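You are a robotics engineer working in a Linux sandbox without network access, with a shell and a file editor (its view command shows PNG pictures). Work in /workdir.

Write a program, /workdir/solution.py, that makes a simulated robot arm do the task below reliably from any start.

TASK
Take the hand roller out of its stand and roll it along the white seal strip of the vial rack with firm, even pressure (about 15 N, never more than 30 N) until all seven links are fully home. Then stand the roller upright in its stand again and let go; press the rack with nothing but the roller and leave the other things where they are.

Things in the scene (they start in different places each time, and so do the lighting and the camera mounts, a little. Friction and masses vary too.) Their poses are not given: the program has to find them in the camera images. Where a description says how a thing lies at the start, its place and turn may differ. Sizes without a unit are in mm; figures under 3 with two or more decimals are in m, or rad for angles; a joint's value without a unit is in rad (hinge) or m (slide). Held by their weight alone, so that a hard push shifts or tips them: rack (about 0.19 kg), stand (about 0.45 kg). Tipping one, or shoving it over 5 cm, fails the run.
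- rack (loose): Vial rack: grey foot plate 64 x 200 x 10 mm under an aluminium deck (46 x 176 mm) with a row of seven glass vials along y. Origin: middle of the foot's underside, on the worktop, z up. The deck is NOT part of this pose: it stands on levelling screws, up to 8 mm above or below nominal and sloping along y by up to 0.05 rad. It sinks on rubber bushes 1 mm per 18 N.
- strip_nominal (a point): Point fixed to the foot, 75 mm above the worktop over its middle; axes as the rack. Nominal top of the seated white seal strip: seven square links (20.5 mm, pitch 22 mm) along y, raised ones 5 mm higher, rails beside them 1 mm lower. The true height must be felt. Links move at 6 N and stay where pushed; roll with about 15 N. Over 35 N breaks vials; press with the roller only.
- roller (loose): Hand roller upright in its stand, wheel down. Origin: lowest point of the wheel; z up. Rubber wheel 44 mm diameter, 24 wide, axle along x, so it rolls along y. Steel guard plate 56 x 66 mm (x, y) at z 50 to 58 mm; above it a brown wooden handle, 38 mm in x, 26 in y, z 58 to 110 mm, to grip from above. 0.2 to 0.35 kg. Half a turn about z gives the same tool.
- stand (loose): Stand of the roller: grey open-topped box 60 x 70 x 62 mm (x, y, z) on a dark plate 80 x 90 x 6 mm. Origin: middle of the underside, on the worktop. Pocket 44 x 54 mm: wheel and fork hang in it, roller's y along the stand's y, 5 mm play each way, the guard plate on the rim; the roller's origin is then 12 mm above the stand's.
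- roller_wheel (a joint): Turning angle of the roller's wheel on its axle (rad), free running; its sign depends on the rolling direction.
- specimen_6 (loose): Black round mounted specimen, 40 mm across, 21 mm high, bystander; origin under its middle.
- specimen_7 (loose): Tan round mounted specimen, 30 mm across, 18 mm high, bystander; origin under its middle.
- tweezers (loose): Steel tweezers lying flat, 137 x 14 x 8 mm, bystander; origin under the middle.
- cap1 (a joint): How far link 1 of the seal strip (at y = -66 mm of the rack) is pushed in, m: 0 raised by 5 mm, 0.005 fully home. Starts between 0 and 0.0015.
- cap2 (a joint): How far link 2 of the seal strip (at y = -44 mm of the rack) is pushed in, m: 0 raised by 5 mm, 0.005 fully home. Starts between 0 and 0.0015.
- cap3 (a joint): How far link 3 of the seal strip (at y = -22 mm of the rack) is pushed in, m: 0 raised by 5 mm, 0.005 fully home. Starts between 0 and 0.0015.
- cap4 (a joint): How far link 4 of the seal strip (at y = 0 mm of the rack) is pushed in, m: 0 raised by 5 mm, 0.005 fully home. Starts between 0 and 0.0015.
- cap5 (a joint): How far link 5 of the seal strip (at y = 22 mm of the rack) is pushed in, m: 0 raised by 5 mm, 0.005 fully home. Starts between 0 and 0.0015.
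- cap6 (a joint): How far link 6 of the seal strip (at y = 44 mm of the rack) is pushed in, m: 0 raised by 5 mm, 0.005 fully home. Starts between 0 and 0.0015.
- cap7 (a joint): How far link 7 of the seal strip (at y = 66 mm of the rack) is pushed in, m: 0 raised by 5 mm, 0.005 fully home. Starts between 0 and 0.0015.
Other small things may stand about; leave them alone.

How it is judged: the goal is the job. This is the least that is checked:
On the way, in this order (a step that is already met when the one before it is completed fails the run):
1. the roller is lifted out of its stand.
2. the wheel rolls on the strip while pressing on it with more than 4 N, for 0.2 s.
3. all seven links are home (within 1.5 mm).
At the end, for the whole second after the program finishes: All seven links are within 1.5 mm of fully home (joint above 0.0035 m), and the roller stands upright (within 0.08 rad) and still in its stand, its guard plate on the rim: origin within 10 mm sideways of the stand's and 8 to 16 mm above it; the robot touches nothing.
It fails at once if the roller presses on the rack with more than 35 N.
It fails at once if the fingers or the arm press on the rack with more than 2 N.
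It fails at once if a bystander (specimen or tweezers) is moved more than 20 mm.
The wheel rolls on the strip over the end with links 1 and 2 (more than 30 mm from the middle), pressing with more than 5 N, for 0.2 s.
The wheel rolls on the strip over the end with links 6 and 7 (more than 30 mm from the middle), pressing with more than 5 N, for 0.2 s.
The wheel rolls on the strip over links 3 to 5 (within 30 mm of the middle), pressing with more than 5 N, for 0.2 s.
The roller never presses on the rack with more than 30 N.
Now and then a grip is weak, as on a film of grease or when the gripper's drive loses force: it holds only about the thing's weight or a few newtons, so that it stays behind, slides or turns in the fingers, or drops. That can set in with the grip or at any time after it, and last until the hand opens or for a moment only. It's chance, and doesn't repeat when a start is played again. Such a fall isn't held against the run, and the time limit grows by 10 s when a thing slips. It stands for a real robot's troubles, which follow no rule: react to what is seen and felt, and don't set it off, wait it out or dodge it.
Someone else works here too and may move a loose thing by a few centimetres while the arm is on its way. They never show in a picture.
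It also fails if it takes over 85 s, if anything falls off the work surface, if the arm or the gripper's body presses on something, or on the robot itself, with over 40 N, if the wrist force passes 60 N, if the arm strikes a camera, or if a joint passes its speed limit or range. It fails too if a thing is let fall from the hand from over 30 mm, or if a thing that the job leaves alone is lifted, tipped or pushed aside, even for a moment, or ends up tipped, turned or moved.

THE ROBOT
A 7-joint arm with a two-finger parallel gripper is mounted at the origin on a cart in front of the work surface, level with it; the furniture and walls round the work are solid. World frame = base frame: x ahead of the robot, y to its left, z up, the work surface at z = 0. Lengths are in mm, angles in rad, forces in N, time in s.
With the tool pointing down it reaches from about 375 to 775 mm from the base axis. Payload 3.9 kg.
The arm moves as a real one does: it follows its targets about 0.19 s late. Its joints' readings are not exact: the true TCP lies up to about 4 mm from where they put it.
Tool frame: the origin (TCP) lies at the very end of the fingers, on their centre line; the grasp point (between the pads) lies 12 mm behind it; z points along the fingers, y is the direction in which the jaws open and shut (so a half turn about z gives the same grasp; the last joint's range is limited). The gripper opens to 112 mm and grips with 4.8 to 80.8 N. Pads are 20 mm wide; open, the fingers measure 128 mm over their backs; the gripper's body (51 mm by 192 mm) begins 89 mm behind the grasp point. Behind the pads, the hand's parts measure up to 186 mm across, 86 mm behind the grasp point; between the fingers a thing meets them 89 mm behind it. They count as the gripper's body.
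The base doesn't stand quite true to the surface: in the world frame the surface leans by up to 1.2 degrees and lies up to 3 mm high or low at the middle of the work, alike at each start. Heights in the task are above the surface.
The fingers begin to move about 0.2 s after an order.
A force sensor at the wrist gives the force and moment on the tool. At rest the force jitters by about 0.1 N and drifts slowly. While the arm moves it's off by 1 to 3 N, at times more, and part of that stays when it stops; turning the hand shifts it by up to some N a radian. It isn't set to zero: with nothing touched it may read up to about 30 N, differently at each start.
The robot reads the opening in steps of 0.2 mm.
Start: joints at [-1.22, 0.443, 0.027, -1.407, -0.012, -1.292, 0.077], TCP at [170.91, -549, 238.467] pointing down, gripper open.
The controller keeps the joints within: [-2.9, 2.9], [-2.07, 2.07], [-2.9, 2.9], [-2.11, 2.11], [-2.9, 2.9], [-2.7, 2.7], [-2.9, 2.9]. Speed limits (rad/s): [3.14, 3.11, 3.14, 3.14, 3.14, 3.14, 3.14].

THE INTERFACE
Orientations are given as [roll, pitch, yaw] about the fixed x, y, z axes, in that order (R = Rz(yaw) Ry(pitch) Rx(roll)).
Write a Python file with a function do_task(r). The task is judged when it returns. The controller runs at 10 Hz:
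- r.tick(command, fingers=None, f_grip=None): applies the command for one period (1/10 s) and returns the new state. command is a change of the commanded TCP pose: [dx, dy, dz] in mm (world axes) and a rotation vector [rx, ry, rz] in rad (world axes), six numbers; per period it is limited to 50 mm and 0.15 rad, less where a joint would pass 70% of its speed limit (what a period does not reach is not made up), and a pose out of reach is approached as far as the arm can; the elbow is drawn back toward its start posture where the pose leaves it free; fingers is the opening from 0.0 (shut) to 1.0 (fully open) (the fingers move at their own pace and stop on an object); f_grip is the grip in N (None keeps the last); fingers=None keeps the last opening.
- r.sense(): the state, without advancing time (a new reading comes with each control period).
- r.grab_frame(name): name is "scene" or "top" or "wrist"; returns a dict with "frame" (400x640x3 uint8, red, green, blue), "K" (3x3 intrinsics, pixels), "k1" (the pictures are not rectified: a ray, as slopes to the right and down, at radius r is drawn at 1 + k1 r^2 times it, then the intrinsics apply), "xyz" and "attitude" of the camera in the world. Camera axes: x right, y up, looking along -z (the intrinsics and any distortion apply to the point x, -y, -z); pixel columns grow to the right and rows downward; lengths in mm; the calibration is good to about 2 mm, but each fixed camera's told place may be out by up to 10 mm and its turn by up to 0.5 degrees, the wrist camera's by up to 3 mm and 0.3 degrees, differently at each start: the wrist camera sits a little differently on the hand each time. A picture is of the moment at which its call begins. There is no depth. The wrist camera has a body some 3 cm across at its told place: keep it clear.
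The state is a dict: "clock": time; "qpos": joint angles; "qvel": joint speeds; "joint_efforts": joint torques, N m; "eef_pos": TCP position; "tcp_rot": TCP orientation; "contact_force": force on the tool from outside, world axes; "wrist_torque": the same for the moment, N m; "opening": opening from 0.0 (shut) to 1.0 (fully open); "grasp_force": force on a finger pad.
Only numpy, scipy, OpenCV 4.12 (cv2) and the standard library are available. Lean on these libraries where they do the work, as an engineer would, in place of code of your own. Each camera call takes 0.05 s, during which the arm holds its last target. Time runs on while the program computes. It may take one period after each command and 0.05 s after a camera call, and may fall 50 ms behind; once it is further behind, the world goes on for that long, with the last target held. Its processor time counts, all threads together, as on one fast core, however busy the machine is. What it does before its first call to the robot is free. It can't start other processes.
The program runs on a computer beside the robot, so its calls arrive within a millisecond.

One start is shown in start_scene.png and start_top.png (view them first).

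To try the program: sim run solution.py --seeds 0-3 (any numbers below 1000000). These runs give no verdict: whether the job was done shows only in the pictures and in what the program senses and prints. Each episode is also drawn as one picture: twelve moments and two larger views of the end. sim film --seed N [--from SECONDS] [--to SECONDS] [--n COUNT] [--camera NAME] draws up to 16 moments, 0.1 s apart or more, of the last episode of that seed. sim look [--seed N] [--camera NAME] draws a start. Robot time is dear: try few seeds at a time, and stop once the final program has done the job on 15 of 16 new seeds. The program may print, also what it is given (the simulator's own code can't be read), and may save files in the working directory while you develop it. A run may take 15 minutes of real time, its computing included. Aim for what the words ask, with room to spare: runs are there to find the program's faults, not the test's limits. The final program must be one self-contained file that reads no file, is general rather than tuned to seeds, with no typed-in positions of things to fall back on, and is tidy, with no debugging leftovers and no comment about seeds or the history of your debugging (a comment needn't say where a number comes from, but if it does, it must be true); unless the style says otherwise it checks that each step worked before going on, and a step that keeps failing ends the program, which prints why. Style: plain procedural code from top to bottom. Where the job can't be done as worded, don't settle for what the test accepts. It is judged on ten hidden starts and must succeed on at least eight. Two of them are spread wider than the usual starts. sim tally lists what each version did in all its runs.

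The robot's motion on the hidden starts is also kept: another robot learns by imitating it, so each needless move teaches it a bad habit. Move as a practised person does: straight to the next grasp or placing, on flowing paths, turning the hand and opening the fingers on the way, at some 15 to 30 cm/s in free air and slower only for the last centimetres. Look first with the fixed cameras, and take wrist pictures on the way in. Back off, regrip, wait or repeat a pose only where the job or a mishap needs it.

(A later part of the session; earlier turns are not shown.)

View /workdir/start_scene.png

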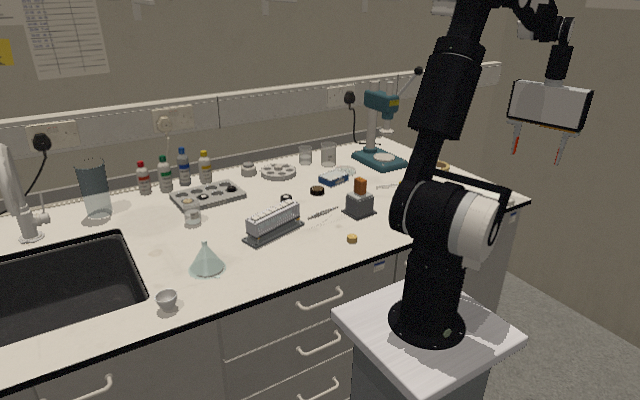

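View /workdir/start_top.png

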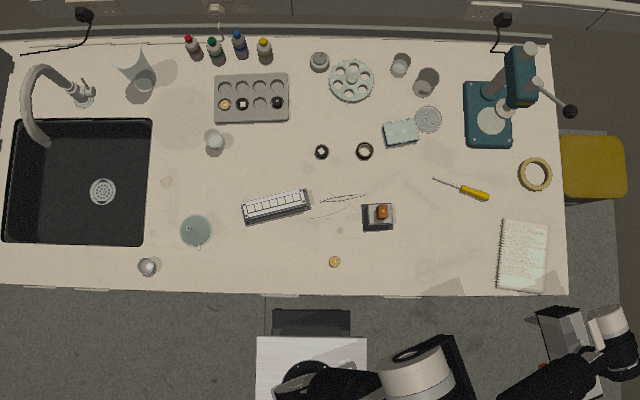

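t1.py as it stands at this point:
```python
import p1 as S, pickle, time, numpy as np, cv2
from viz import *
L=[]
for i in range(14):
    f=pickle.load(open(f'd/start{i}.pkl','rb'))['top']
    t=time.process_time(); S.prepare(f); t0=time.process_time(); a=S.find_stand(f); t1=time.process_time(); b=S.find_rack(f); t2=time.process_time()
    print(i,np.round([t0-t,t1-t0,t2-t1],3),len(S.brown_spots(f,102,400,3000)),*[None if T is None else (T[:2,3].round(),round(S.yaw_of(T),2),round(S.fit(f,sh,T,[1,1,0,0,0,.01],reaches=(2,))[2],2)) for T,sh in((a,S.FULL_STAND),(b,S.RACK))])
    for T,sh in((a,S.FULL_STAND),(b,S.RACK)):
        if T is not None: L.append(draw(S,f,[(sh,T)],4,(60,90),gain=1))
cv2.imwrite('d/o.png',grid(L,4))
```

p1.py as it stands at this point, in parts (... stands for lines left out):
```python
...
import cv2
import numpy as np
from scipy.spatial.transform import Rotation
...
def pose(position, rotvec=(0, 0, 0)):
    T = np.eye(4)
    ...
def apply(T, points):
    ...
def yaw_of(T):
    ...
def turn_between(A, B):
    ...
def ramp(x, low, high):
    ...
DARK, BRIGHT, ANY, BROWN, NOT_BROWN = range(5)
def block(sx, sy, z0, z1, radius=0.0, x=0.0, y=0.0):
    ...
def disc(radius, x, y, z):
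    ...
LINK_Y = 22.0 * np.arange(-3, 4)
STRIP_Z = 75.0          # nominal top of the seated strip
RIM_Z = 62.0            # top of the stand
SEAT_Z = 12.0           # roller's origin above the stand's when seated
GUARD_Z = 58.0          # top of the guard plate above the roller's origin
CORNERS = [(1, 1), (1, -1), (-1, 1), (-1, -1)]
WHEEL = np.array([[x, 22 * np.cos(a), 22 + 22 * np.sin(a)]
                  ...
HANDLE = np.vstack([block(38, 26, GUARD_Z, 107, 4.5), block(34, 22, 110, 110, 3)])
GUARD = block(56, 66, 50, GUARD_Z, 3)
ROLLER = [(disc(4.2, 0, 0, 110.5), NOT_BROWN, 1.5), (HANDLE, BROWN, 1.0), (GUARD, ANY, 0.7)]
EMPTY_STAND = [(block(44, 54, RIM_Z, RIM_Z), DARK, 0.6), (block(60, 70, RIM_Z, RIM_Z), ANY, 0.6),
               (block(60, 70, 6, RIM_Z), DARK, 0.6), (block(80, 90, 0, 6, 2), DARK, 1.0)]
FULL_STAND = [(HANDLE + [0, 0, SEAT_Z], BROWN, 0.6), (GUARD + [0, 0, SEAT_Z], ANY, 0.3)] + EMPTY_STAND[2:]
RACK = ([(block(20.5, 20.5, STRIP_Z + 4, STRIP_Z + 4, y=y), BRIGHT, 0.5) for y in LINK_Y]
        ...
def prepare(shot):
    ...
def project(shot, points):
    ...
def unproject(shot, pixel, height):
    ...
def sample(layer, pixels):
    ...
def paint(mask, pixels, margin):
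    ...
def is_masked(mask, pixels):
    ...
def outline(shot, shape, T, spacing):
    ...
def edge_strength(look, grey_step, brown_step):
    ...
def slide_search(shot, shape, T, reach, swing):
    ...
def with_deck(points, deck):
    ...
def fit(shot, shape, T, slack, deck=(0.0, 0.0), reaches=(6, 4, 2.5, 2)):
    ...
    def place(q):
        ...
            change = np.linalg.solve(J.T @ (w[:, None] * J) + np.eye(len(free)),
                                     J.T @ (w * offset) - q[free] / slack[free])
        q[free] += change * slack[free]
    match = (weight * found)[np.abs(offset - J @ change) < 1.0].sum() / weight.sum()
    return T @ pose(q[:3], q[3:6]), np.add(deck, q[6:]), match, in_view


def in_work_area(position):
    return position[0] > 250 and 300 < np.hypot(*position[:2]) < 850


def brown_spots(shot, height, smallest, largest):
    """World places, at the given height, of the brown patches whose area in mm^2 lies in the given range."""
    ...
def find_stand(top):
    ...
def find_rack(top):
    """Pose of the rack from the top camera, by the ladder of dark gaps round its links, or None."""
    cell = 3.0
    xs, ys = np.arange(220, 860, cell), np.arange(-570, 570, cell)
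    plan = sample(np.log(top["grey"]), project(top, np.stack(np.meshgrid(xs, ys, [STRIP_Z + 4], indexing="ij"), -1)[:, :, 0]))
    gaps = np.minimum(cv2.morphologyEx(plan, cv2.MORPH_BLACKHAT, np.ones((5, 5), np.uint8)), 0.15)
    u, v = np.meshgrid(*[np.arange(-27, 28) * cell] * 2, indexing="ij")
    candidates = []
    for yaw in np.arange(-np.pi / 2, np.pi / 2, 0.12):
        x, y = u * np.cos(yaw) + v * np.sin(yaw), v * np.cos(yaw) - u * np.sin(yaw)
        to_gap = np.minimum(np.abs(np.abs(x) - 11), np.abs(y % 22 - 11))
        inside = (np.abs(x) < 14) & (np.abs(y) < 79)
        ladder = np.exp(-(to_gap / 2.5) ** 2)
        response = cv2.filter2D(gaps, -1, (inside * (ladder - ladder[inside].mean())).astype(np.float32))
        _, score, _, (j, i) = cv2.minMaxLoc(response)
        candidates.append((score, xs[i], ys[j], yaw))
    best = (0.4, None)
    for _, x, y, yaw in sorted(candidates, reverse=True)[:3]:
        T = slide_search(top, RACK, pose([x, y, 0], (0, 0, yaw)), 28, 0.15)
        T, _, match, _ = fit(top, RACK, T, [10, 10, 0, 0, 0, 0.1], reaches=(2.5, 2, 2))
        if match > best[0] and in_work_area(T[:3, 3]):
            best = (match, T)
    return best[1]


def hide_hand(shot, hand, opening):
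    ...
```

```bash
cd /workdir; python3 - <<'E'
s=open('p1.py').read()
s=s.replace('''def in_work_area''','''def locate(shot, shape, T, slack, deck=(0.0, 0.0), reach=45, reaches=(6, 4, 2.5, 2)):
    """Like fit, for a thing that may have been shifted by up to reach since it was last seen."""
    stayed = fit(shot, shape, T, slack, deck, reaches)
    guess = slide_search(shot, [(with_deck(c, deck), *rest) for c, *rest in shape], T, reach, 0.25)
    if np.linalg.norm(guess[:2, 3] - stayed[0][:2, 3]) < 3 and abs(turn_between(guess, stayed[0])[2]) < 0.03:
        return stayed
    moved = fit(shot, shape, guess, slack, deck, reaches)
    return moved if moved[2] > stayed[2] + 0.04 and moved[3] > 0.4 else stayed


def in_work_area''')
s=s.replace('''        T = slide_search(top, RACK, pose([x, y, 0], (0, 0, yaw)), 28, 0.15)
        T, _, match, _ = fit(top, RACK, T, [10, 10, 0, 0, 0, 0.1], reaches=(2.5, 2, 2))
''','''        T, _, match, _ = locate(top, RACK, pose([x, y, 0], (0, 0, yaw)), [10, 10, 0, 0, 0, 0.1],
                                reach=28, reaches=(2.5, 2, 2))
''').replace("reverse=True)[:3]","reverse=True)[:2]")
open('p1.py','w').write(s)
E
python3 t1.py | cut -c1-30,90-170
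cat > p2.py <<'E'


# ---------------------------------------------------------------- motion
# job holds all that is known: the robot, its commanded pose, the things' poses, the links pressed.

PERIOD = 0.1
FULL_OPENING = 112.0
FREE_SPEED = 280.0
ACCELERATION = 600.0
OPEN = 58.0             # finger opening round the handle
GRIP_FORCE = 60.0
PRESS_FORCE = 15.0
ROLL_SPEED = 25.0
CARRY_Z = 112.0         # height of the wheel that clears the rack and the stand
HAND_ON_ROLLER = pose([0, 0, GUARD_Z + 5], (np.pi, 0, 0))


def hand_pose(job):
    state = job["state"]
    return pose(state["eef_pos"], Rotation.from_euler("xyz", state["tcp_rot"]).as_rotvec())


def upright(T):
    """The pose T stood level, turned by half a turn if that spares the wrist."""
    return pose(T[:3, 3], (0, 0, (yaw_of(T) + np.pi / 2) % np.pi - np.pi / 2))


def command(job, shift=(0, 0, 0), turn=(0, 0, 0)):
    """Move the commanded pose for one period."""
    job["state"] = job["robot"].tick([*shift, *turn], fingers=job["fingers"] / FULL_OPENING, f_grip=GRIP_FORCE)
    job["command"] = pose(job["command"][:3, 3] + shift, turn) @ pose(-job["command"][:3, 3]) @ job["command"]
    job["velocity"], job["spin"] = np.array(shift) / job["cycle"], np.array(turn) / job["cycle"]
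    job["cycle"] = PERIOD
    job["forces"].append(np.array(job["state"]["contact_force"]))


def capped(vector, length):
    return vector * min(1.0, length / (np.linalg.norm(vector) + 1e-9))


def next_rate(rate, gap, top_rate, acceleration, dt, end_rate=0.0):
    """The rate that closes the gap smoothly, arriving at end_rate."""
    half_step = acceleration * dt / 2
    braking = np.sqrt(2 * acceleration * np.linalg.norm(gap) + half_step ** 2 + end_rate ** 2) - half_step
    return rate + capped(capped(gap / dt, min(top_rate, braking)) - rate, 1.6 * acceleration * dt)


def glide(job, goal, speed=FREE_SPEED):
    """One period of a smooth move of the hand toward goal. Returns how far the command still is from it."""
    dt, now = job["cycle"], job["command"]
    velocity = next_rate(job["velocity"], goal[:3, 3] - now[:3, 3], speed, ACCELERATION, dt)
    spin = next_rate(job["spin"], turn_between(now, goal), 0.8, 2.0, dt)
    command(job, velocity * dt, spin * dt)
    return distance(job["command"], goal)


def distance(A, B):
    return np.linalg.norm(A[:3, 3] - B[:3, 3]) + 60 * np.linalg.norm(turn_between(A, B))


def over_the_top(now, target, cruise_z, leave_z):
    """Next aim on a path that rises to leave_z, crosses at cruise_z and comes down on target."""
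    gap = target[:2, 3] - now[:2, 3]
    aim = target.copy()
    astray = max(ramp(np.linalg.norm(gap), 2, 25), ramp(np.linalg.norm(turn_between(now, target)), 0.03, 0.2))
    aim[2, 3] += max(cruise_z - target[2, 3], 0) * astray
    if astray == 1:
        clear = ramp(now[2, 3], leave_z, min(leave_z + 30, cruise_z))
        aim[:2, 3] = now[:2, 3] + capped(gap, 90 * clear)
        aim[:3, :3] = Rotation.from_rotvec(clear * turn_between(now, target)).as_matrix() @ now[:3, :3]
    return aim


def resting_force(job):
    return np.median(job["forces"][-4:], axis=0)


# ---------------------------------------------------------------- watching

def snap(job, camera="wrist"):
    shot = prepare(job["robot"].grab_frame(camera))
    job["cycle"] = min(job["cycle"] + 0.05, 0.15)
    if camera == "wrist":
        shot["hand"] = hand_pose(job)
        shot["hidden"][296:] = 1
        if job["grip"] is not None:
            watch_grip(job, shot)
        hide_hand(shot, shot["hand"], job["state"]["opening"] * FULL_OPENING)
    return shot


def watch_grip(job, shot):
    """Update the roller's pose in the hand, and mark where it covers the picture."""
    T, _, match, _ = fit(shot, ROLLER, shot["hand"] @ job["grip"], [4, 3, 5, 0.01, 0.08, 0.01], reaches=(10, 6, 3, 2))
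    job["grip_match"] = match
    if match > 0.45:
        job["grip"] = np.linalg.inv(shot["hand"]) @ T
    for corners in (HANDLE, GUARD, WHEEL):
        paint(shot["hidden"], project(shot, apply(T, corners)), 3)


def watch_stand(job, shot, shape, reach=45):
    T, _, match, in_view = locate(shot, shape, job["stand"], [5, 5, 2.5, 0, 0, 0.1], reach=reach)
    seen = match > 0.38 and in_view > 0.45
    if seen:
        job["stand"] = T
    return seen


def watch_rack(job, shot):
    T, deck, match, in_view = locate(shot, RACK, job["rack"], [5, 5, 2.5, 0, 0, 0.1, 3, 0.02], job["deck"])
    seen = match > 0.42 and in_view > 0.55
    if seen:
        job["rack"], job["deck"] = T, deck
    return seen


def strip_pose(job, y, lift=0.0):
    """Pose of the upright roller on the seated strip at y of the rack."""
    return job["rack"] @ pose([0, y, STRIP_Z + job["deck"][0] + job["deck"][1] * y + lift])


def hand_for(job, roller):
    return roller @ np.linalg.inv(job["grip"])


# ---------------------------------------------------------------- the steps

def take_roller(job):
    job["fingers"] = OPEN
    roller = job["stand"] @ pose([0, 0, SEAT_Z])
    for tick in range(120):
        goal = roller @ HAND_ON_ROLLER
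        away = goal[:3, 3] - hand_pose(job)[:3, 3]
        shot = snap(job) if tick % 2 == 0 and 35 < np.linalg.norm(away) < 300 else None
        aim = goal @ pose([0, 0, -85 * ramp(np.linalg.norm((goal - job["command"])[:2, 3]), 3, 45)])
        left = glide(job, aim, FREE_SPEED if -away[2] > 70 else 130)
        if shot and watch_stand(job, shot, FULL_STAND):
            T, _, match, _ = fit(shot, ROLLER, job["stand"] @ pose([0, 0, SEAT_Z]), [4, 4, 2, 0, 0, 0.05], reaches=(8, 4, 2))
            roller = T if match > 0.45 else job["stand"] @ pose([0, 0, SEAT_Z])
        if left < 0.5 and np.linalg.norm(away) < 14:
            break
    job["fingers"] = 0.0
    for _ in range(12):
        command(job)
        if job["state"]["grasp_force"] > 20:
            break
    job["grip"] = np.linalg.inv(hand_pose(job)) @ roller
    snap(job)


def carry(job, target, watch, leave_z):
    for tick in range(120):
        shot = snap(job) if tick % 2 == 0 else None
        now = job["command"] @ job["grip"]
        goal = target()
        glide(job, hand_for(job, over_the_top(now, goal, CARRY_Z, leave_z)))
        if shot and np.linalg.norm((goal - now)[:2, 3]) < 220:
            watch(shot)
        if distance(job["command"] @ job["grip"], goal) < 2.5:
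            return


def roll_strip(job):
    near = np.sign((np.linalg.inv(job["rack"]) @ hand_pose(job))[1, 3])
    carry(job, lambda: strip_pose(job, 66 * near, 13), lambda shot: watch_rack(job, shot), 66)
    for tick in range(60):
        command(job, [0, 0, -1.2])
        if tick == 2:
            zero = resting_force(job)
        if tick > 2 and job["forces"][-1][2] - zero[2] > 3:
            break
    speed = 0.0
    along = -near * job["rack"][:3, 1]
    for tick in range(200):
        press = job["forces"][-1][2] - zero[2]
        if tick % 5 == 4:
            snap(job)
        y = (np.linalg.inv(job["rack"]) @ job["command"] @ job["grip"])[1, 3]
        real = (np.linalg.inv(job["rack"]) @ hand_pose(job) @ job["grip"])[1, 3]
        if speed or press > 11:
            speed = min(speed + 8, ROLL_SPEED)
        step = np.clip(70 + near * y, 0, speed * job["cycle"])
        job["log"].append((job["state"]["clock"], real, press))
        command(job, along * step + [0, 0, 0.04 * (press - PRESS_FORCE) - near * step * job["deck"][1]])
        if -near * real > 65:
            break


def put_back(job):
    z = (job["command"] @ job["grip"])[2, 3]
    carry(job, lambda: job["stand"] @ pose([0, 0, RIM_Z + 8]), lambda shot: watch_stand(job, shot, EMPTY_STAND), z + 5)
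    goal = hand_for(job, job["stand"] @ pose([0, 0, SEAT_Z + 6]))
    while glide(job, goal, 80) > 0.5:
        pass
    zero = resting_force(job)
    for _ in range(20):
        command(job, [0, 0, -1.3])
        if job["forces"][-1][2] - zero[2] > 3:
            break
    job["fingers"], job["grip"] = OPEN, None
    for _ in range(10):
        command(job)
        if job["state"]["opening"] * FULL_OPENING > 34:
            break
    goal = pose([0, 0, 85]) @ job["command"]
    while glide(job, goal) > 0.5:
        pass
    snap(job)


def do_task(r):
    job = {"robot": r, "state": r.sense(), "velocity": np.zeros(3), "spin": np.zeros(3), "cycle": PERIOD,
           "fingers": OPEN, "grip": None, "forces": [], "deck": np.zeros(2), "log": []}
    job["command"] = hand_pose(job)
    top = snap(job, "top")
    job["stand"], job["rack"] = upright(find_stand(top)), upright(find_rack(top))
    take_roller(job)
    roll_strip(job)
    put_back(job)
E
cat > hook.py <<'E'


# ===== development wrapper
import pickle as _pk, sys as _sys, hashlib as _h
_do=do_task; _T=[]; _F=[]; _E=[]; _J={}
class _P:
    def __init__(s,r): s.r=r; s.t=0; s.n=0
    def sense(s): return s.r.sense()
    def tick(s,c,fingers=None,f_grip=None):
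        f=_sys._getframe(1); j=f.f_locals['job']; _J['j']=j; names=[]
        while f and f.f_code.co_name!='do_task': names.append(f.f_code.co_name); f=f.f_back
        ph='/'.join(n for n in names[::-1] if n not in('command','glide'))
        fingers,f_grip=_inject(s,ph,j,fingers,f_grip)
        st=s.r.tick(c,fingers=fingers,f_grip=f_grip); s.t=st['clock']
        _T.append(dict(st,ph=ph,d=np.array(c,float),cmd=j['command'].copy(),fing=fingers,grip=j['grip'],rack=j.get('rack'),stand=j.get('stand'),deck=j['deck'])); return st
    def grab_frame(s,n):
        f=s.r.grab_frame(n); _F.append(dict(f,name=n,t=s.t)); return f
def _inject(s,ph,j,fi,fg): return fi,fg
#INJECT
_fit=fit
def fit(shot,shape,*a,**k):
    o=_fit(shot,shape,*a,**k); _E.append((len(_F)-1,_sys._getframe(1).f_code.co_name,len(shape),o)); return o
def do_task(r):
    try: _do(_P(r))
    finally:
        key='%.1f'%_F[0]['xyz'][0]+'_%.1f'%_F[0]['xyz'][1]
        _pk.dump((_T,_F,_E,_J['j'].get('log')),open('/workdir/d/run_%s.pkl'%key,'wb')); print('KEY',key)
E
cat > go.sh <<'E'
#!/bin/bash
# go.sh seeds [inject file]
cd /workdir; cat p1.py p2.py > solution.py; cat solution.py hook.py $2 > dev.py
sim run dev.py --seeds $1 | tee d/last.txt | grep -v -E "KEY|drawn|printed:"
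awk '/^seed .*:/&&!/drawn/{s=$2; sub(":","",s)} /KEY/{system("mv d/run_"$2".pkl d/r"s".pkl")}' d/last.txt
E
chmod +x go.sh; cat > show.py <<'E'
import sys,pickle,numpy as np
from scipy.spatial.transform import Rotation as R
np.set_printoptions(precision=1,suppress=True,linewidth=220)
T,F,E,log=pickle.load(open(f'd/r{sys.argv[1]}.pkl','rb'))
a,b=(float(sys.argv[2]),float(sys.argv[3])) if len(sys.argv)>2 else (0,999)
ev=[]
for s in T:
    g=s['grip']; gs='' if g is None else 'g%s %.2f'%(g[:3,3],np.arcsin(g[0,2]))
    ev.append((s['clock'],'%.2f %-22s p%s d%s F%s o%.1f gf%.0f %s'%(s['clock'],s['ph'][-22:],s['eef_pos'],s['d'][:3],s['contact_force'],s['opening']*112,s['grasp_force'],gs)))
for k,fn,n,o in E:
    if fn!='watch_grip' or o[2]<.6: ev.append((F[k]['t']+.001,'      #%d %s n%d %s yaw%.3f deck%.1f %.3f m%.2f v%.2f'%(k,fn,n,o[0][:3,3],np.arctan2(o[0][1,0],o[0][0,0]),*o[1],o[2],o[3])))
for t,l in sorted(ev,key=lambda e:e[0]):
    if a<=t<=b: print(l)
E
./go.sh 1; python3 show.py 1
```

```text
0 [0.01  0.049 0.218] 1 (arrayay([577., 181.]), np.float64(-0.1), np.float64(0.86))
1 [0.008 0.047 0.21 ] 1 (array[ 569., -178.]), np.float64(0.17), np.float64(0.88))
2 [0.008 0.05  0.204] 1 (arrayay([542.,  93.]), np.float64(-0.32), np.float64(0.92))
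3 [0.007 0.05  0.213] 1 (array[ 507., -176.]), np.float64(0.42), np.float64(0.97))
4 [0.007 0.049 0.207] 1 (arrayay([621.,  73.]), np.float64(-0.43), np.float64(0.89))
5 [0.007 0.05  0.208] 1 (array([ 535., -279.]), np.float64(-0.32), np.float64(0.89))
6 [0.006 0.05  0.204] 1 (array[ 410., -156.]), np.float64(-0.23), np.float64(0.89))
7 [0.008 0.054 0.216] 1 (array([606., 198.]), np.float64(-0.03), np.float64(0.87))
8 [0.009 0.053 0.207] 1 (arrayy([609.,  93.]), np.float64(-0.14), np.float64(0.88))
9 [0.009 0.053 0.213] 1 (arrayay([551., 130.]), np.float64(0.61), np.float64(0.88))
10 [0.008 0.055 0.198] 1 (arra[ 349., -270.]), np.float64(-0.36), np.float64(0.85))
11 [0.008 0.053 0.214] 1 (arraray([558., 193.]), np.float64(-0.38), np.float64(0.88))
12 [0.008 0.049 0.209] 1 (array([ 450., -302.]), np.float64(-0.14), np.float64(0.88))
13 [0.006 0.051 0.204] 1 (arra[ 533., -165.]), np.float64(-0.42), np.float64(0.94))
seed 1: ran (20.01 s, 0.16 s of it while the program computed)
  peaks (forces smoothed over 0.04 s; joint_speed as a share of its limit): {'wrist_N': 30.37, 'joint_speed': 0.29}
1 run
      #0 find_stand n4 [498.8  96.7   0. ] yaw-1.639 deck0.0 0.000 m0.39 v1.00
      #0 find_stand n4 [492.5  93.8   0. ] yaw-0.136 deck0.0 0.000 m0.76 v1.00
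      #0 find_stand n4 [493.4  92.9   0. ] yaw-0.066 deck0.0 0.000 m0.82 v1.00
      #0 find_stand n4 [490.3  93.8   0. ] yaw0.349 deck0.0 0.000 m0.31 v1.00
      #0 find_stand n4 [497.8  87.2   0. ] yaw1.527 deck0.0 0.000 m0.71 v1.00
      #0 locate n18 [ 565.2 -155.5    0. ] yaw0.152 deck0.0 0.000 m0.42 v1.00
      #0 locate n18 [ 568.9 -177.5    0. ] yaw0.168 deck0.0 0.000 m0.87 v1.00
      #0 locate n18 [ 565.5 -154.3    0. ] yaw0.223 deck0.0 0.000 m0.55 v1.00
      #0 locate n18 [ 568.8 -177.6    0. ] yaw0.169 deck0.0 0.000 m0.87 v1.00
0.31 take_roller            p[ 170.8 -548.5  237.8] d[ 9.6 19.2 -2.3] F[ 1.5 -7.6 -2.4] o112.0 gf0 
0.41 take_roller            p[ 172.2 -541.3  236.2] d[10.7 21.3 -2.6] F[ 0.1 -7.4 -2.2] o112.0 gf0 
0.51 take_roller            p[ 180.4 -525.3  234.3] d[12.5 24.9 -3. ] F[ 0.4 -5.8 -1.7] o104.2 gf0 
0.61 take_roller            p[ 191.5 -504.7  232.4] d[12.5 24.9 -3. ] F[ 1.  -5.7 -3.3] o92.3 gf0 
0.71 take_roller            p[ 203.8 -481.4  230. ] d[12.5 24.9 -3. ] F[ 1.3 -6.1 -4.4] o80.0 gf0 
0.81 take_roller            p[ 216.4 -457.   227.3] d[12.5 24.9 -3. ] F[ 1.4 -6.3 -2.4] o67.5 gf0 
0.91 take_roller            p[ 229.1 -432.4  224.5] d[12.5 24.9 -3. ] F[ 1.2 -4.8 -3.8] o59.2 gf0 
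1.01 take_roller            p[ 241.7 -407.6  221.5] d[12.5 24.9 -3. ] F[ 0.9 -6.4 -2.2] o58.2 gf0 
1.11 take_roller            p[ 254.3 -382.8  218.5] d[12.5 24.9 -3. ] F[ 0.5 -5.2 -3.5] o58.0 gf0 
1.21 take_roller            p[ 266.9 -358.   215.5] d[12.5 24.9 -3. ] F[ 1.8 -5.2 -4.2] o58.0 gf0 
1.31 take_roller            p[ 279.5 -333.2  212.5] d[12.5 24.9 -3. ] F[ 1.  -4.8 -1.4] o58.0 gf0 
1.41 take_roller            p[ 292.  -308.5  209.5] d[12.5 24.9 -3. ] F[ 2.6 -4.8 -3.1] o58.0 gf0 
1.51 take_roller            p[ 304.6 -283.8  206.5] d[12.5 24.9 -3. ] F[ 1.5 -4.8 -2.6] o58.0 gf0 
1.61 take_roller            p[ 317.2 -259.1  203.5] d[12.5 24.9 -3. ] F[ 0.6 -2.5 -4.2] o58.0 gf0 
1.71 take_roller            p[ 329.8 -234.3  200.5] d[12.5 24.9 -3. ] F[ 0.8 -5.3 -3.6] o58.0 gf0 
1.81 take_roller            p[ 342.4 -209.4  197.5] d[12.5 24.9 -3. ] F[ 1.  -3.5 -1.9] o58.0 gf0 
1.91 take_roller            p[ 354.9 -184.8  194.5] d[12.5 24.9 -3. ] F[ 2.3 -3.9 -1.8] o58.0 gf0 
2.01 take_roller            p[ 367.6 -160.2  192.4] d[12.5 24.9 -3. ] F[ 1.8 -4.7 -3.6] o58.0 gf0 
2.11 take_roller            p[ 380.6 -135.7  191.5] d[12.5 24.9 -3. ] F[ 1.4 -4.1 -2.5] o58.0 gf0 
2.21 take_roller            p[ 391.8 -110.8  188.2] d[12.5 24.9 -3. ] F[ 2.9 -3.  -3.2] o58.0 gf0 
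      #1 locate n4 [495.2  89.6   0.2] yaw-0.055 deck0.0 0.000 m0.44 v1.00
      #1 locate n4 [497.2  88.7   1.3] yaw0.011 deck0.0 0.000 m0.40 v1.00
      #1 take_roller n3 [495.5  90.8  11. ] yaw-0.043 deck0.0 0.000 m0.74 v1.00
2.36 take_roller            p[406.6 -76.3 182.7] d[18.8 37.3 -4.5] F[ 1.2 -4.5 -2.4] o58.0 gf0 
2.46 take_roller            p[419.  -53.4 180.2] d[13.  24.6 -3.3] F[ 1.3 -5.2 -2.9] o58.0 gf0 
      #2 locate n4 [495.7  87.9   1.4] yaw-0.055 deck0.0 0.000 m0.42 v1.00
      #2 take_roller n3 [495.5  89.1  12.2] yaw-0.069 deck0.0 0.000 m0.61 v1.00
2.61 take_roller            p[438.2 -16.1 175.4] d[19.5 36.9 -4.9] F[ 1.  -4.1 -1.9] o58.0 gf0 
2.71 take_roller            p[451.8   7.3 172.8] d[11.3 20.6 -2.3] F[ 1.8 -6.2 -2.3] o58.0 gf0 
      #3 locate n4 [499.8  85.7   3.4] yaw-0.040 deck0.0 0.000 m0.70 v1.00
      #3 take_roller n3 [495.9  86.8  14. ] yaw-0.043 deck0.0 0.000 m0.64 v1.00
2.86 take_roller            p[470.9  42.5 167.8] d[ 10.8  19.8 -16.2] F[ 2.7 -3.4 -3. ] o58.0 gf0 
2.96 take_roller            p[479.1  59.4 160.6] d[  4.4   7.4 -17.9] F[ 0.5 -4.9 -2. ] o58.0 gf0 
      #4 locate n4 [500.4  85.5   4.7] yaw-0.042 deck0.0 0.000 m0.71 v0.99
      #4 take_roller n3 [497.7  86.7  15.4] yaw-0.054 deck0.0 0.000 m0.54 v0.98
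3.11 take_roller            p[488.9  79.8 140.7] d[  1.    0.5 -31.5] F[ 1.4 -4.4 -3. ] o58.0 gf0 
3.21 take_roller            p[496.1  84.9 124.3] d[  1.6   0.2 -12.6] F[ 3.6 -4.3 -4.1] o58.0 gf0 
      #5 locate n4 [500.4  85.3   4.4] yaw-0.044 deck0.0 0.000 m0.59 v0.95
      #5 take_roller n3 [499.   85.9  17.8] yaw-0.050 deck0.0 0.000 m0.44 v0.96
3.36 take_roller            p[497.5  86.5  98.9] d[ 0.9  0.1 -7. ] F[ 0.5 -4.3 -3.8] o58.0 gf0 
3.46 take_roller            p[498.2  86.6  89.2] d[ 2.8 -1.4  1.3] F[ 1.5 -4.4 -2.9] o58.0 gf0 
3.56 take_roller            p[498.2  85.4  83.5] d[ 0.   0.  -0.3] F[ 1.6 -4.4 -3.6] o58.0 gf0 
3.66 take_roller            p[497.7  83.4  80.6] d[0. 0. 0.] F[ 1.2 -4.7 -3.7] o58.0 gf0 
3.76 take_roller            p[498.8  83.6  80.1] d[0. 0. 0.] F[ 1.8 -4.2 -3.5] o58.0 gf0 
3.86 take_roller            p[499.7  84.2  80.2] d[0. 0. 0.] F[ 1.6 -4.  -3.2] o50.2 gf0 
3.96 take_roller            p[500.   84.5  80.2] d[0. 0. 0.] F[ 1.4 -4.1 -3.1] o38.4 gf0 
4.06 take_roller            p[500.2  84.7  80.1] d[0. 0. 0.] F[ 2.1 -6.1 -2.6] o26.0 gf4 
4.16 take_roller            p[500.2  84.7  80.1] d[0. 0. 0.] F[ 0.8 -4.4 -1.8] o25.8 gf60 
      #7 locate n18 [ 567.  -179.3    0.2] yaw0.166 deck-0.2 -0.001 m0.17 v1.00
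      #7 locate n18 [ 579.3 -187.7    1.9] yaw0.182 deck0.0 0.000 m0.83 v1.00
4.36 roll_strip/carry       p[500.5  85.   80.4] d[ 0.   0.  21.6] F[ 1.1 -4.4 -5.8] o25.8 gf60 g[ 7.6 -1.9 68.6] -0.13
4.46 roll_strip/carry       p[499.7  85.4  85.3] d[ 0.  0. 24.] F[ 1.2 -4.5 -7.5] o25.8 gf60 g[ 7.6 -1.9 68.6] -0.13
      #8 locate n18 [ 579.1 -187.     3.1] yaw0.180 deck1.7 0.007 m0.78 v1.00
4.61 roll_strip/carry       p[500.7  85.3 109.9] d[ 0.   0.  32.5] F[ 2.8 -4.6 -5.4] o25.8 gf60 g[11.3 -1.9 68.4] -0.17
4.71 roll_strip/carry       p[500.5  85.1 130.3] d[ 3.2 -8.  17.4] F[ 2.3 -6.2 -6.5] o25.8 gf60 g[11.3 -1.9 68.4] -0.17
      #9 locate n18 [ 578.9 -185.7    4.3] yaw0.184 deck2.5 0.006 m0.74 v1.00
4.86 roll_strip/carry       p[503.6  83.3 160.5] d[ 10.8 -27.6  12.5] F[ 1.3 -1.6 -5. ] o25.8 gf60 g[14.  -1.6 67.4] -0.19
4.96 roll_strip/carry       p[508.6  69.4 176.9] d[  8.4 -24.3   0.8] F[-0.4 -4.9 -4.2] o25.8 gf60 g[14.  -1.6 67.4] -0.19
      #10 watch_grip n3 [525.6  70.9 109.7] yaw0.034 deck0.0 0.000 m0.46 v0.89
      #10 locate n18 [ 578.2 -184.6    6.3] yaw0.182 deck2.9 -0.000 m0.73 v1.00
5.11 roll_strip/carry       p[520.5  41.  186.7] d[ 12.3 -40.   -3.2] F[ 1.6 -3.4 -5.6] o25.8 gf60 g[20.1 -1.5 66.3] -0.24
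5.21 roll_strip/carry       p[528.3  17.3 188. ] d[  7.1 -27.1  -1.2] F[ 1.9 -2.9 -5.5] o25.8 gf60 g[20.1 -1.5 66.3] -0.24
      #11 watch_grip n3 [535.3  19.8 119.7] yaw0.139 deck0.0 0.000 m0.53 v0.90
      #11 locate n18 [ 576.9 -185.     5.4] yaw0.180 deck4.0 -0.000 m0.66 v1.00
5.36 roll_strip/carry       p[540.8 -21.  184.4] d[ 10.7 -39.6  -1.5] F[ 2.  -5.3 -6.4] o25.8 gf60 g[17.6 -1.9 66.4] -0.22
5.46 roll_strip/carry       p[548.5 -44.3 182.9] d[  4.6 -19.1  -0.7] F[ 2.3 -3.3 -6.3] o25.8 gf60 g[17.6 -1.9 66.4] -0.22
      #12 watch_grip n3 [551.2 -41.7 113.8] yaw0.188 deck0.0 0.000 m0.54 v0.89
      #12 locate n18 [ 575.6 -185.4    4. ] yaw0.178 deck5.4 -0.000 m0.80 v0.98
5.61 roll_strip/carry       p[557.1 -81.  182.2] d[  4.4 -18.1  -1.8] F[ 1.9 -4.3 -6.5] o25.8 gf60 g[17.6 -1.9 66.8] -0.22
5.71 roll_strip/carry       p[560.5 -98.  181.4] d[ 0.5 -5.1 -7.3] F[ 1.5 -4.7 -6.8] o25.8 gf60 g[17.6 -1.9 66.8] -0.22
      #13 watch_grip n3 [558.2 -96.5 112.8] yaw0.186 deck0.0 0.000 m0.54 v0.89
      #13 locate n18 [ 574.9 -185.3    3. ] yaw0.178 deck7.4 0.009 m0.78 v0.85
5.86 roll_strip/carry       p[ 561.1 -116.3  175.8] d[ 1.   1.4 -4.7] F[-0.9 -4.5 -7.5] o25.8 gf60 g[12.6 -2.  67.5] -0.18
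5.96 roll_strip             p[ 564.6 -122.1  170.7] d[ 0.   0.  -1.2] F[ 2.1 -5.2 -6.6] o25.8 gf60 g[12.6 -2.  67.5] -0.18
6.06 roll_strip             p[ 563.7 -122.7  166.1] d[ 0.   0.  -1.2] F[ 1.9 -4.1 -6.1] o25.8 gf60 g[12.6 -2.  67.5] -0.18
6.16 roll_strip             p[ 563.5 -123.5  165.3] d[ 0.   0.  -1.2] F[ 1.9 -3.8 -6.2] o25.8 gf60 g[12.6 -2.  67.5] -0.18
6.26 roll_strip             p[ 563.3 -124.9  164.9] d[ 0.   0.  -1.2] F[ 1.5 -3.6 -5.7] o25.8 gf60 g[12.6 -2.  67.5] -0.18
6.36 roll_strip             p[ 563.1 -125.8  164.2] d[ 0.   0.  -1.2] F[ 1.4 -4.1 -6.2] o25.8 gf60 g[12.6 -2.  67.5] -0.18
6.46 roll_strip             p[ 563.2 -125.   163.6] d[ 0.   0.  -1.2] F[ 1.5 -4.  -6.1] o25.8 gf60 g[12.6 -2.  67.5] -0.18
6.56 roll_strip             p[ 563.6 -124.   163.2] d[ 0.   0.  -1.2] F[ 2.  -3.8 -5.9] o25.8 gf60 g[12.6 -2.  67.5] -0.18
6.66 roll_strip             p[ 563.9 -123.3  162.9] d[ 0.   0.  -1.2] F[ 1.8 -4.  -6. ] o25.8 gf60 g[12.6 -2.  67.5] -0.18
6.76 roll_strip             p[ 564.1 -123.   162.6] d[ 0.   0.  -1.2] F[ 1.8 -3.9 -5.6] o25.8 gf60 g[12.6 -2.  67.5] -0.18
6.86 roll_strip             p[ 564.3 -122.9  161.9] d[ 0.   0.  -1.2] F[ 2.  -3.5 -5.7] o25.8 gf60 g[12.6 -2.  67.5] -0.18
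6.96 roll_strip             p[ 564.1 -122.7  159.8] d[ 0.   0.  -1.2] F[ 1.4 -3.6 -5.7] o25.8 gf60 g[12.6 -2.  67.5] -0.18
7.06 roll_strip             p[ 563.8 -122.6  157.4] d[ 0.   0.  -1.2] F[ 2.  -4.2 -6.2] o25.8 gf60 g[12.6 -2.  67.5] -0.18
7.16 roll_strip             p[ 563.7 -122.6  155.5] d[ 0.   0.  -1.2] F[ 1.5 -3.7 -6.1] o25.8 gf60 g[12.6 -2.  67.5] -0.18
7.26 roll_strip             p[ 563.6 -122.6  154. ] d[ 0.   0.  -1.2] F[ 1.6 -4.3 -6.1] o25.8 gf60 g[12.6 -2.  67.5] -0.18
7.36 roll_strip             p[ 563.7 -122.8  153.1] d[ 0.   0.  -1.2] F[ 1.1 -4.1  0.1] o25.8 gf60 g[12.6 -2.  67.5] -0.18
7.46 roll_strip             p[ 563.7 -122.9  152.3] d[ 0.   0.  -0.3] F[ 1.3 -4.2  0.7] o25.8 gf60 g[12.6 -2.  67.5] -0.18
7.56 roll_strip             p[ 563.7 -122.9  151.2] d[ 0.   0.  -0.3] F[ 1.3 -4.3  0.2] o25.8 gf60 g[12.6 -2.  67.5] -0.18
7.66 roll_strip             p[ 563.7 -122.7  150.5] d[ 0.   0.  -0.3] F[ 1.3 -4.   1. ] o25.8 gf60 g[12.6 -2.  67.5] -0.18
7.76 roll_strip             p[ 563.7 -122.5  150. ] d[ 0.   0.  -0.3] F[ 1.7 -3.6  2.1] o25.8 gf60 g[12.6 -2.  67.5] -0.18
7.91 roll_strip             p[ 563.6 -122.2  149.5] d[ 0.   0.  -0.3] F[ 1.8 -2.7  2.9] o25.6 gf60 g[11.8 -1.9 67.4] -0.16
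8.01 roll_strip             p[ 563.5 -122.   149.2] d[ 0.   0.  -0.2] F[ 1.7 -2.3  3.5] o25.6 gf60 g[11.8 -1.9 67.4] -0.16
8.11 roll_strip             p[ 563.5 -121.8  149. ] d[ 0.   0.  -0.2] F[ 1.9 -2.   3.9] o25.6 gf60 g[11.8 -1.9 67.4] -0.16
8.21 roll_strip             p[ 563.4 -121.7  148.8] d[ 0.   0.  -0.2] F[ 2.  -1.7  5.2] o25.6 gf60 g[11.8 -1.9 67.4] -0.16
8.31 roll_strip             p[ 563.4 -121.7  148.6] d[ 0.1 -0.8 -0.1] F[ 2.2 -1.4  6.7] o25.6 gf60 g[11.8 -1.9 67.4] -0.16
8.46 roll_strip             p[ 563.2 -121.8  148.3] d[ 0.4 -2.4 -0.1] F[ 3.  -0.4  9.5] o25.6 gf60 g[11.9 -1.9 67.4] -0.17
8.56 roll_strip             p[ 563.  -122.1  148. ] d[ 0.4 -2.4  0. ] F[ 4.   0.4 12.8] o25.6 gf60 g[11.9 -1.9 67.4] -0.17
8.66 roll_strip             p[ 563.5 -123.   147.9] d[ 0.4 -2.5  0.1] F[ 2.   0.4 13.1] o25.6 gf60 g[11.9 -1.9 67.4] -0.17
8.76 roll_strip             p[ 564.2 -124.2  147.8] d[ 0.4 -2.5  0.2] F[ 0.4 -0.4 14.1] o25.6 gf60 g[11.9 -1.9 67.4] -0.17
8.86 roll_strip             p[ 564.7 -125.7  147.9] d[ 0.4 -2.5  0.2] F[-0.9 -1.1 14.4] o25.6 gf60 g[11.9 -1.9 67.4] -0.17
9.01 roll_strip             p[ 565.5 -129.   148. ] d[ 0.7 -3.7  0.2] F[-0.2 -2.6 12.2] o25.6 gf60 g[10.7 -1.9 67.5] -0.15
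9.11 roll_strip             p[ 566.1 -131.6  148. ] d[ 0.4 -2.5  0.1] F[ 0.3 -3.9 11.2] o25.8 gf60 g[10.7 -1.9 67.5] -0.15
9.21 roll_strip             p[ 566.7 -134.4  148. ] d[ 0.4 -2.5  0.1] F[ 0.7 -3.3 11.8] o25.8 gf60 g[10.7 -1.9 67.5] -0.15
9.31 roll_strip             p[ 567.3 -136.9  148.2] d[ 0.4 -2.5  0.1] F[ 0.9 -3.  10.9] o25.8 gf60 g[10.7 -1.9 67.5] -0.15
9.41 roll_strip             p[ 567.8 -139.4  148.2] d[ 0.4 -2.5  0.1] F[ 0.7 -3.2 10.4] o25.8 gf60 g[10.7 -1.9 67.5] -0.15
9.56 roll_strip             p[ 568.3 -142.2  148.3] d[ 0.7 -3.7  0. ] F[ 0.8  0.7 12.2] o25.6 gf60 g[ 9.3 -2.1 66.9] -0.14
9.66 roll_strip             p[ 568.8 -143.7  148.3] d[ 0.4 -2.5  0.1] F[ 0.1  0.7 12.1] o25.6 gf60 g[ 9.3 -2.1 66.9] -0.14
9.76 roll_strip             p[ 569.5 -146.2  148.4] d[ 0.4 -2.5  0.1] F[ 0.6 -0.1 12.1] o25.6 gf60 g[ 9.3 -2.1 66.9] -0.14
9.86 roll_strip             p[ 570.1 -149.2  148.5] d[ 0.4 -2.5  0.1] F[ 1.1 -1.8 10.8] o25.6 gf60 g[ 9.3 -2.1 66.9] -0.14
9.96 roll_strip             p[ 570.6 -152.2  148.5] d[ 0.4 -2.5  0.1] F[ 1.  -3.3  9.2] o25.8 gf60 g[ 9.3 -2.1 66.9] -0.14
10.11 roll_strip             p[ 571.2 -155.8  148.5] d[ 0.7 -3.7 -0. ] F[ 1.4 -3.3  9.9] o25.8 gf60 g[ 8.1 -2.  67.6] -0.13
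10.21 roll_strip             p[ 571.7 -158.   148.5] d[ 0.4 -2.5  0. ] F[ 1.5 -3.5  9.9] o25.8 gf60 g[ 8.1 -2.  67.6] -0.13
10.31 roll_strip             p[ 572.2 -160.6  148.6] d[ 0.4 -2.5  0. ] F[ 1.7 -3.8  9.7] o25.8 gf60 g[ 8.1 -2.  67.6] -0.13
10.41 roll_strip             p[ 572.7 -163.1  148.6] d[ 0.4 -2.5  0. ] F[ 1.3 -3.5 10. ] o25.8 gf60 g[ 8.1 -2.  67.6] -0.13
10.51 roll_strip             p[ 573.  -164.9  148.6] d[ 0.4 -2.5  0. ] F[ 1.4  0.4 11.2] o25.6 gf60 g[ 8.1 -2.  67.6] -0.13
10.66 roll_strip             p[ 573.7 -167.5  148.6] d[ 0.7 -3.7  0.1] F[ 0.7 -0.2 11.3] o25.6 gf60 g[ 8.3 -2.  67.5] -0.13
10.76 roll_strip             p[ 574.4 -169.6  148.7] d[ 0.4 -2.5  0.1] F[ 0.6 -0.9 10.5] o25.6 gf60 g[ 8.3 -2.  67.5] -0.13
10.86 roll_strip             p[ 574.9 -172.5  148.7] d[ 0.4 -2.5  0.1] F[ 1.2 -1.9 10.6] o25.6 gf60 g[ 8.3 -2.  67.5] -0.13
10.96 roll_strip             p[ 575.4 -175.6  148.7] d[ 0.4 -2.5  0.1] F[ 1.4 -3.2  9.9] o25.8 gf60 g[ 8.3 -2.  67.5] -0.13
11.06 roll_strip             p[ 575.9 -178.1  148.7] d[ 0.4 -2.5  0. ] F[ 0.9 -3.   9.7] o25.8 gf60 g[ 8.3 -2.  67.5] -0.13
11.21 roll_strip             p[ 576.5 -181.8  148.8] d[ 0.7 -3.7  0. ] F[ 1.4 -3.7  9.7] o25.8 gf60 g[ 6.7 -2.  67.7] -0.12
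11.31 roll_strip             p[ 577.  -184.1  148.8] d[ 0.4 -2.5  0. ] F[ 1.2 -3.2  9.2] o25.8 gf60 g[ 6.7 -2.  67.7] -0.12
11.41 roll_strip             p[ 577.4 -186.6  148.8] d[ 0.4 -2.5  0. ] F[ 1.5 -2.2  9.4] o25.6 gf60 g[ 6.7 -2.  67.7] -0.12
11.51 roll_strip             p[ 577.8 -188.5  148.8] d[ 0.4 -2.5  0. ] F[ 1.5 -0.3 10.4] o25.6 gf60 g[ 6.7 -2.  67.7] -0.12
11.61 roll_strip             p[ 578.4 -190.7  148.8] d[ 0.4 -2.5  0. ] F[ 0.9 -0.7 10.5] o25.6 gf60 g[ 6.7 -2.  67.7] -0.12
11.76 roll_strip             p[ 579.3 -194.6  148.9] d[ 0.7 -3.7  0. ] F[ 1.8 -2.6  9.6] o25.6 gf60 g[-1.9 -2.1 67.5] -0.04
11.86 roll_strip             p[ 579.7 -197.4  148.9] d[ 0.4 -2.5  0. ] F[ 1.2 -3.6  8.9] o25.8 gf60 g[-1.9 -2.1 67.5] -0.04
11.96 roll_strip             p[ 580.2 -200.2  148.9] d[ 0.4 -2.5 -0. ] F[ 1.9 -3.5  9.4] o25.8 gf60 g[-1.9 -2.1 67.5] -0.04
12.06 roll_strip             p[ 580.6 -203.   148.9] d[ 0.4 -2.5  0. ] F[ 1.7 -3.5  9.2] o25.8 gf60 g[-1.9 -2.1 67.5] -0.04
12.16 roll_strip             p[ 581.1 -205.6  148.9] d[ 0.4 -2.5  0. ] F[ 1.8 -3.4  8.8] o25.8 gf60 g[-1.9 -2.1 67.5] -0.04
12.31 roll_strip             p[ 581.5 -208.2  148.9] d[ 0.7 -3.7 -0. ] F[ 1.6  1.2 10.4] o25.6 gf60 g[-2.4 -2.  67.4] -0.03
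12.41 roll_strip             p[ 582.  -210.2  149. ] d[ 0.4 -2.5  0.1] F[ 1.3  0.4 10.5] o25.6 gf60 g[-2.4 -2.  67.4] -0.03
12.51 roll_strip             p[ 582.6 -212.9  149. ] d[ 0.4 -2.5  0.1] F[ 1.3 -0.4 10.9] o25.6 gf60 g[-2.4 -2.  67.4] -0.03
12.61 roll_strip             p[ 583.1 -216.4  149.1] d[ 0.4 -2.5  0.1] F[ 1.8 -2.2  9. ] o25.6 gf60 g[-2.4 -2.  67.4] -0.03
12.71 roll_strip             p[ 583.5 -219.6  149. ] d[ 0.4 -2.5 -0. ] F[ 1.9 -3.6  8.6] o25.8 gf60 g[-2.4 -2.  67.4] -0.03
12.86 roll_strip             p[ 584.  -223.4  149. ] d[ 0.7 -3.7 -0. ] F[ 1.9 -3.3  8. ] o25.8 gf60 g[-2.5 -2.1 67.5] -0.03
12.96 roll_strip             p[ 584.4 -225.9  149.1] d[ 0.4 -2.5 -0. ] F[ 2.2 -3.2  8.1] o25.8 gf60 g[-2.5 -2.1 67.5] -0.03
13.06 roll_strip             p[ 584.7 -228.7  149.1] d[ 0.4 -2.5 -0. ] F[ 1.7 -2.1  8.3] o25.6 gf60 g[-2.5 -2.1 67.5] -0.03
13.16 roll_strip             p[ 585.  -230.6  149. ] d[ 0.4 -2.5 -0. ] F[1.7 1.  9.4] o25.6 gf60 g[-2.5 -2.1 67.5] -0.03
13.26 roll_strip             p[ 585.5 -232.9  149.1] d[ 0.4 -2.5  0. ] F[2.2 0.4 9.2] o25.6 gf60 g[-2.5 -2.1 67.5] -0.03
13.41 roll_strip             p[ 586.1 -237.3  149.1] d[ 0.7 -3.7 -0. ] F[ 2.1 -2.4  8.3] o25.6 gf60 g[-2.4 -2.1 67.5] -0.03
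13.51 roll_strip             p[ 586.4 -240.4  149.1] d[ 0.4 -2.5 -0. ] F[ 2.2 -3.2  7.1] o25.8 gf60 g[-2.4 -2.1 67.5] -0.03
13.61 roll_strip             p[ 586.8 -243.6  149.1] d[ 0.4 -2.5 -0.1] F[ 2.5 -3.6  7.3] o25.8 gf60 g[-2.4 -2.1 67.5] -0.03
13.71 roll_strip             p[ 587.1 -246.5  149.1] d[ 0.4 -2.5 -0.1] F[ 2.1 -3.4  7.1] o25.8 gf60 g[-2.4 -2.1 67.5] -0.03
13.81 roll_strip             p[ 587.4 -249.4  149.1] d[ 0.3 -1.7 -0.1] F[ 2.7 -3.8  7.1] o25.8 gf60 g[-2.4 -2.1 67.5] -0.03
13.96 roll_strip             p[ 587.8 -252.5  149.1] d[ 0.   0.  -0.1] F[ 1.8 -3.5  7.9] o25.8 gf60 g[-2.5 -2.1 67.5] -0.03
14.06 roll_strip             p[ 587.9 -253.1  149. ] d[ 0.  0. -0.] F[ 2.  -3.7  8.1] o25.8 gf60 g[-2.5 -2.1 67.5] -0.03
14.21 put_back/carry         p[ 587.8 -253.3  149.4] d[ 0.   0.  21.6] F[ 2.4 -4.   4.1] o25.8 gf60 g[-2.6 -2.  67.5] -0.03
14.31 put_back/carry         p[ 586.6 -252.4  153. ] d[-2.8  8.3 10.4] F[ 1.9 -4.3 -7.1] o25.8 gf60 g[-2.6 -2.  67.5] -0.03
14.46 put_back/carry         p[ 585.6 -249.9  169. ] d[-9.9 30.4  5. ] F[ 2.9 -4.2 -4.8] o25.8 gf60 g[-2.6 -2.1 67.5] -0.03
14.56 put_back/carry         p[ 582.2 -236.6  176.8] d[-7.2 27.  -2. ] F[ 2.2 -4.3 -6.3] o25.8 gf60 g[-2.6 -2.1 67.5] -0.03
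14.71 put_back/carry         p[ 572.1 -205.6  183.3] d[-10.   40.7  -2.1] F[ 1.6 -4.5 -4.6] o25.8 gf60 g[-2.5 -2.  67.5] -0.03
14.81 put_back/carry         p[ 565.9 -180.6  182.8] d[-6.2 27.3 -0.7] F[ 1.9 -5.2 -6.5] o25.8 gf60 g[-2.5 -2.  67.5] -0.03
      #29 locate n4 [496.   86.    2.6] yaw-0.037 deck0.0 0.000 m0.89 v1.00
14.96 put_back/carry         p[ 556.3 -139.   182. ] d[-9.5 40.9 -0.7] F[ 1.3 -5.6 -5.8] o25.8 gf60 g[-5.6 -1.9 67.6] -0.00
15.06 put_back/carry         p[ 550.2 -112.6  180.6] d[-6.6 27.2 -0.2] F[ 2.2 -4.3 -5.5] o25.8 gf60 g[-5.6 -1.9 67.6] -0.00
      #30 locate n4 [496.7  86.3   1.8] yaw-0.033 deck0.0 0.000 m0.82 v1.00
15.21 put_back/carry         p[540.1 -71.3 180.8] d[-10.   40.8  -0.2] F[ 1.  -5.6 -6.4] o25.8 gf60 g[-6.2 -1.9 67.6] 0.01
15.31 put_back/carry         p[533.6 -45.3 180.2] d[-6.4 27.3 -0.1] F[ 1.2 -4.2 -7.1] o25.8 gf60 g[-6.2 -1.9 67.6] 0.01
      #31 locate n4 [497.9  85.5   2.4] yaw-0.037 deck0.0 0.000 m0.86 v1.00
15.46 put_back/carry         p[523.3  -5.5 180.3] d[-8.7 37.  -0. ] F[ 1.2 -4.7 -5.5] o25.8 gf60 g[-6.1 -1.8 67.8] 0.00
15.56 put_back/carry         p[517.5  20.1 180.1] d[-3.4 17.  -0. ] F[ 1.6 -4.8 -5.5] o25.8 gf60 g[-6.1 -1.8 67.8] 0.00
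      #32 locate n4 [498.9  85.    3.8] yaw-0.044 deck0.0 0.000 m0.92 v0.69
15.71 put_back/carry         p[510.1  53.8 179.7] d[ -3.2  13.5 -12.1] F[ 0.7 -3.5 -5.5] o25.8 gf60 g[-4.7 -1.8 67.8] -0.01
15.81 put_back/carry         p[507.7  66.7 176.9] d[ -0.    1.9 -14.2] F[ 1.7 -3.8 -5.3] o25.8 gf60 g[-4.7 -1.8 67.8] -0.01
      #33 locate n4 [499.5  85.    3.6] yaw-0.036 deck0.0 0.000 m0.97 v0.64
15.96 put_back/carry         p[505.3  78.4 163.5] d[  0.3   0.1 -12. ] F[ 1.3 -4.2 -5. ] o25.8 gf60 g[-4.1 -1.8 67.7] -0.01
16.06 put_back               p[504.7  81.3 152.9] d[ 0.1  0.  -8. ] F[ 1.4 -5.2 -6.6] o25.8 gf60 g[-4.1 -1.8 67.7] -0.01
16.16 put_back               p[504.4  82.7 142.4] d[ 0.1  0.  -8. ] F[ 1.4 -3.6 -5.6] o25.8 gf60 g[-4.1 -1.8 67.7] -0.01
16.26 put_back               p[504.2  83.9 133.3] d[ 0.1  0.  -8. ] F[ 1.8 -4.  -5.7] o25.8 gf60 g[-4.1 -1.8 67.7] -0.01
16.36 put_back               p[504.4  84.5 125. ] d[ 0.1  0.  -8. ] F[ 1.4 -3.9 -5.7] o25.8 gf60 g[-4.1 -1.8 67.7] -0.01
16.46 put_back               p[504.6  83.6 117.1] d[ 0.1  0.  -8. ] F[ 1.7 -4.3 -6. ] o25.8 gf60 g[-4.1 -1.8 67.7] -0.01
16.56 put_back               p[504.7  82.7 109.1] d[ 0.1  0.  -8. ] F[ 1.6 -4.5 -6.4] o25.8 gf60 g[-4.1 -1.8 67.7] -0.01
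16.66 put_back               p[504.9  82.3 101.2] d[ 0.1  0.  -4.2] F[ 1.4 -4.8 -5.7] o25.8 gf60 g[-4.1 -1.8 67.7] -0.01
16.76 put_back               p[504.6  82.5  94.7] d[ 0.   0.  -1.3] F[ 1.6 -4.3 -5.9] o25.8 gf60 g[-4.1 -1.8 67.7] -0.01
16.86 put_back               p[504.5  82.6  90.9] d[ 0.   0.  -1.3] F[ 1.9 -4.2 -6.3] o25.8 gf60 g[-4.1 -1.8 67.7] -0.01
16.96 put_back               p[504.7  82.7  88.8] d[ 0.   0.  -1.3] F[ 1.8 -4.5 -5.4] o25.8 gf60 g[-4.1 -1.8 67.7] -0.01
17.06 put_back               p[504.8  82.8  87.4] d[ 0.   0.  -1.3] F[ 1.5 -4.6 -5.5] o25.8 gf60 g[-4.1 -1.8 67.7] -0.01
17.16 put_back               p[504.8  82.8  86. ] d[ 0.   0.  -1.3] F[ 1.8 -4.  -5.4] o25.8 gf60 g[-4.1 -1.8 67.7] -0.01
17.26 put_back               p[504.8  82.8  84.7] d[ 0.   0.  -1.3] F[ 1.4 -4.6 -5.8] o25.8 gf60 g[-4.1 -1.8 67.7] -0.01
17.36 put_back               p[504.7  82.8  83.3] d[ 0.   0.  -1.3] F[ 2.  -4.6 -6. ] o25.8 gf60 g[-4.1 -1.8 67.7] -0.01
17.46 put_back               p[504.7  82.9  81.9] d[ 0.   0.  -1.3] F[ 1.9 -4.4 -5.4] o25.8 gf60 g[-4.1 -1.8 67.7] -0.01
17.56 put_back               p[504.7  82.8  80.6] d[ 0.   0.  -1.3] F[ 1.7 -4.2 -5.8] o25.8 gf60 g[-4.1 -1.8 67.7] -0.01
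17.66 put_back               p[504.7  82.9  80.3] d[ 0.   0.  -1.3] F[-2.4 -3.2 12.8] o25.8 gf60 g[-4.1 -1.8 67.7] -0.01
17.76 put_back               p[504.7  82.8  80.2] d[0. 0. 0.] F[-5.1 -2.4 24. ] o25.6 gf60 
17.86 put_back               p[504.7  82.9  80.2] d[0. 0. 0.] F[-6.1 -2.3 27.7] o25.6 gf60 
17.96 put_back               p[505.5  83.   78.2] d[0. 0. 0.] F[ 1.8 -4.  -3.2] o33.4 gf0 
18.06 put_back               p[504.8  82.8  77. ] d[0. 0. 0.] F[ 1.8 -4.1 -3. ] o45.2 gf0 
18.16 put_back               p[504.6  82.8  76.8] d[0.  0.  9.6] F[ 1.8 -4.6 -2.7] o55.6 gf0 
18.26 put_back               p[502.6  82.3  77.2] d[ 0.   0.  19.2] F[ 2.1 -4.2 -4.1] o57.8 gf0 
18.36 put_back               p[500.6  81.8  86.9] d[ 0.   0.  23.1] F[ 1.6 -4.6 -3.8] o58.0 gf0 
18.46 put_back               p[502.   82.3 105.3] d[ 0.   0.  17.1] F[ 1.6 -4.6 -2.9] o58.0 gf0 
18.56 put_back               p[502.9  82.5 124.6] d[ 0.   0.  11.1] F[ 1.2 -4.8 -2.3] o58.0 gf0 
18.66 put_back               p[503.2  82.7 140.1] d[0.  0.  4.8] F[ 1.8 -4.8 -2.5] o58.0 gf0
```

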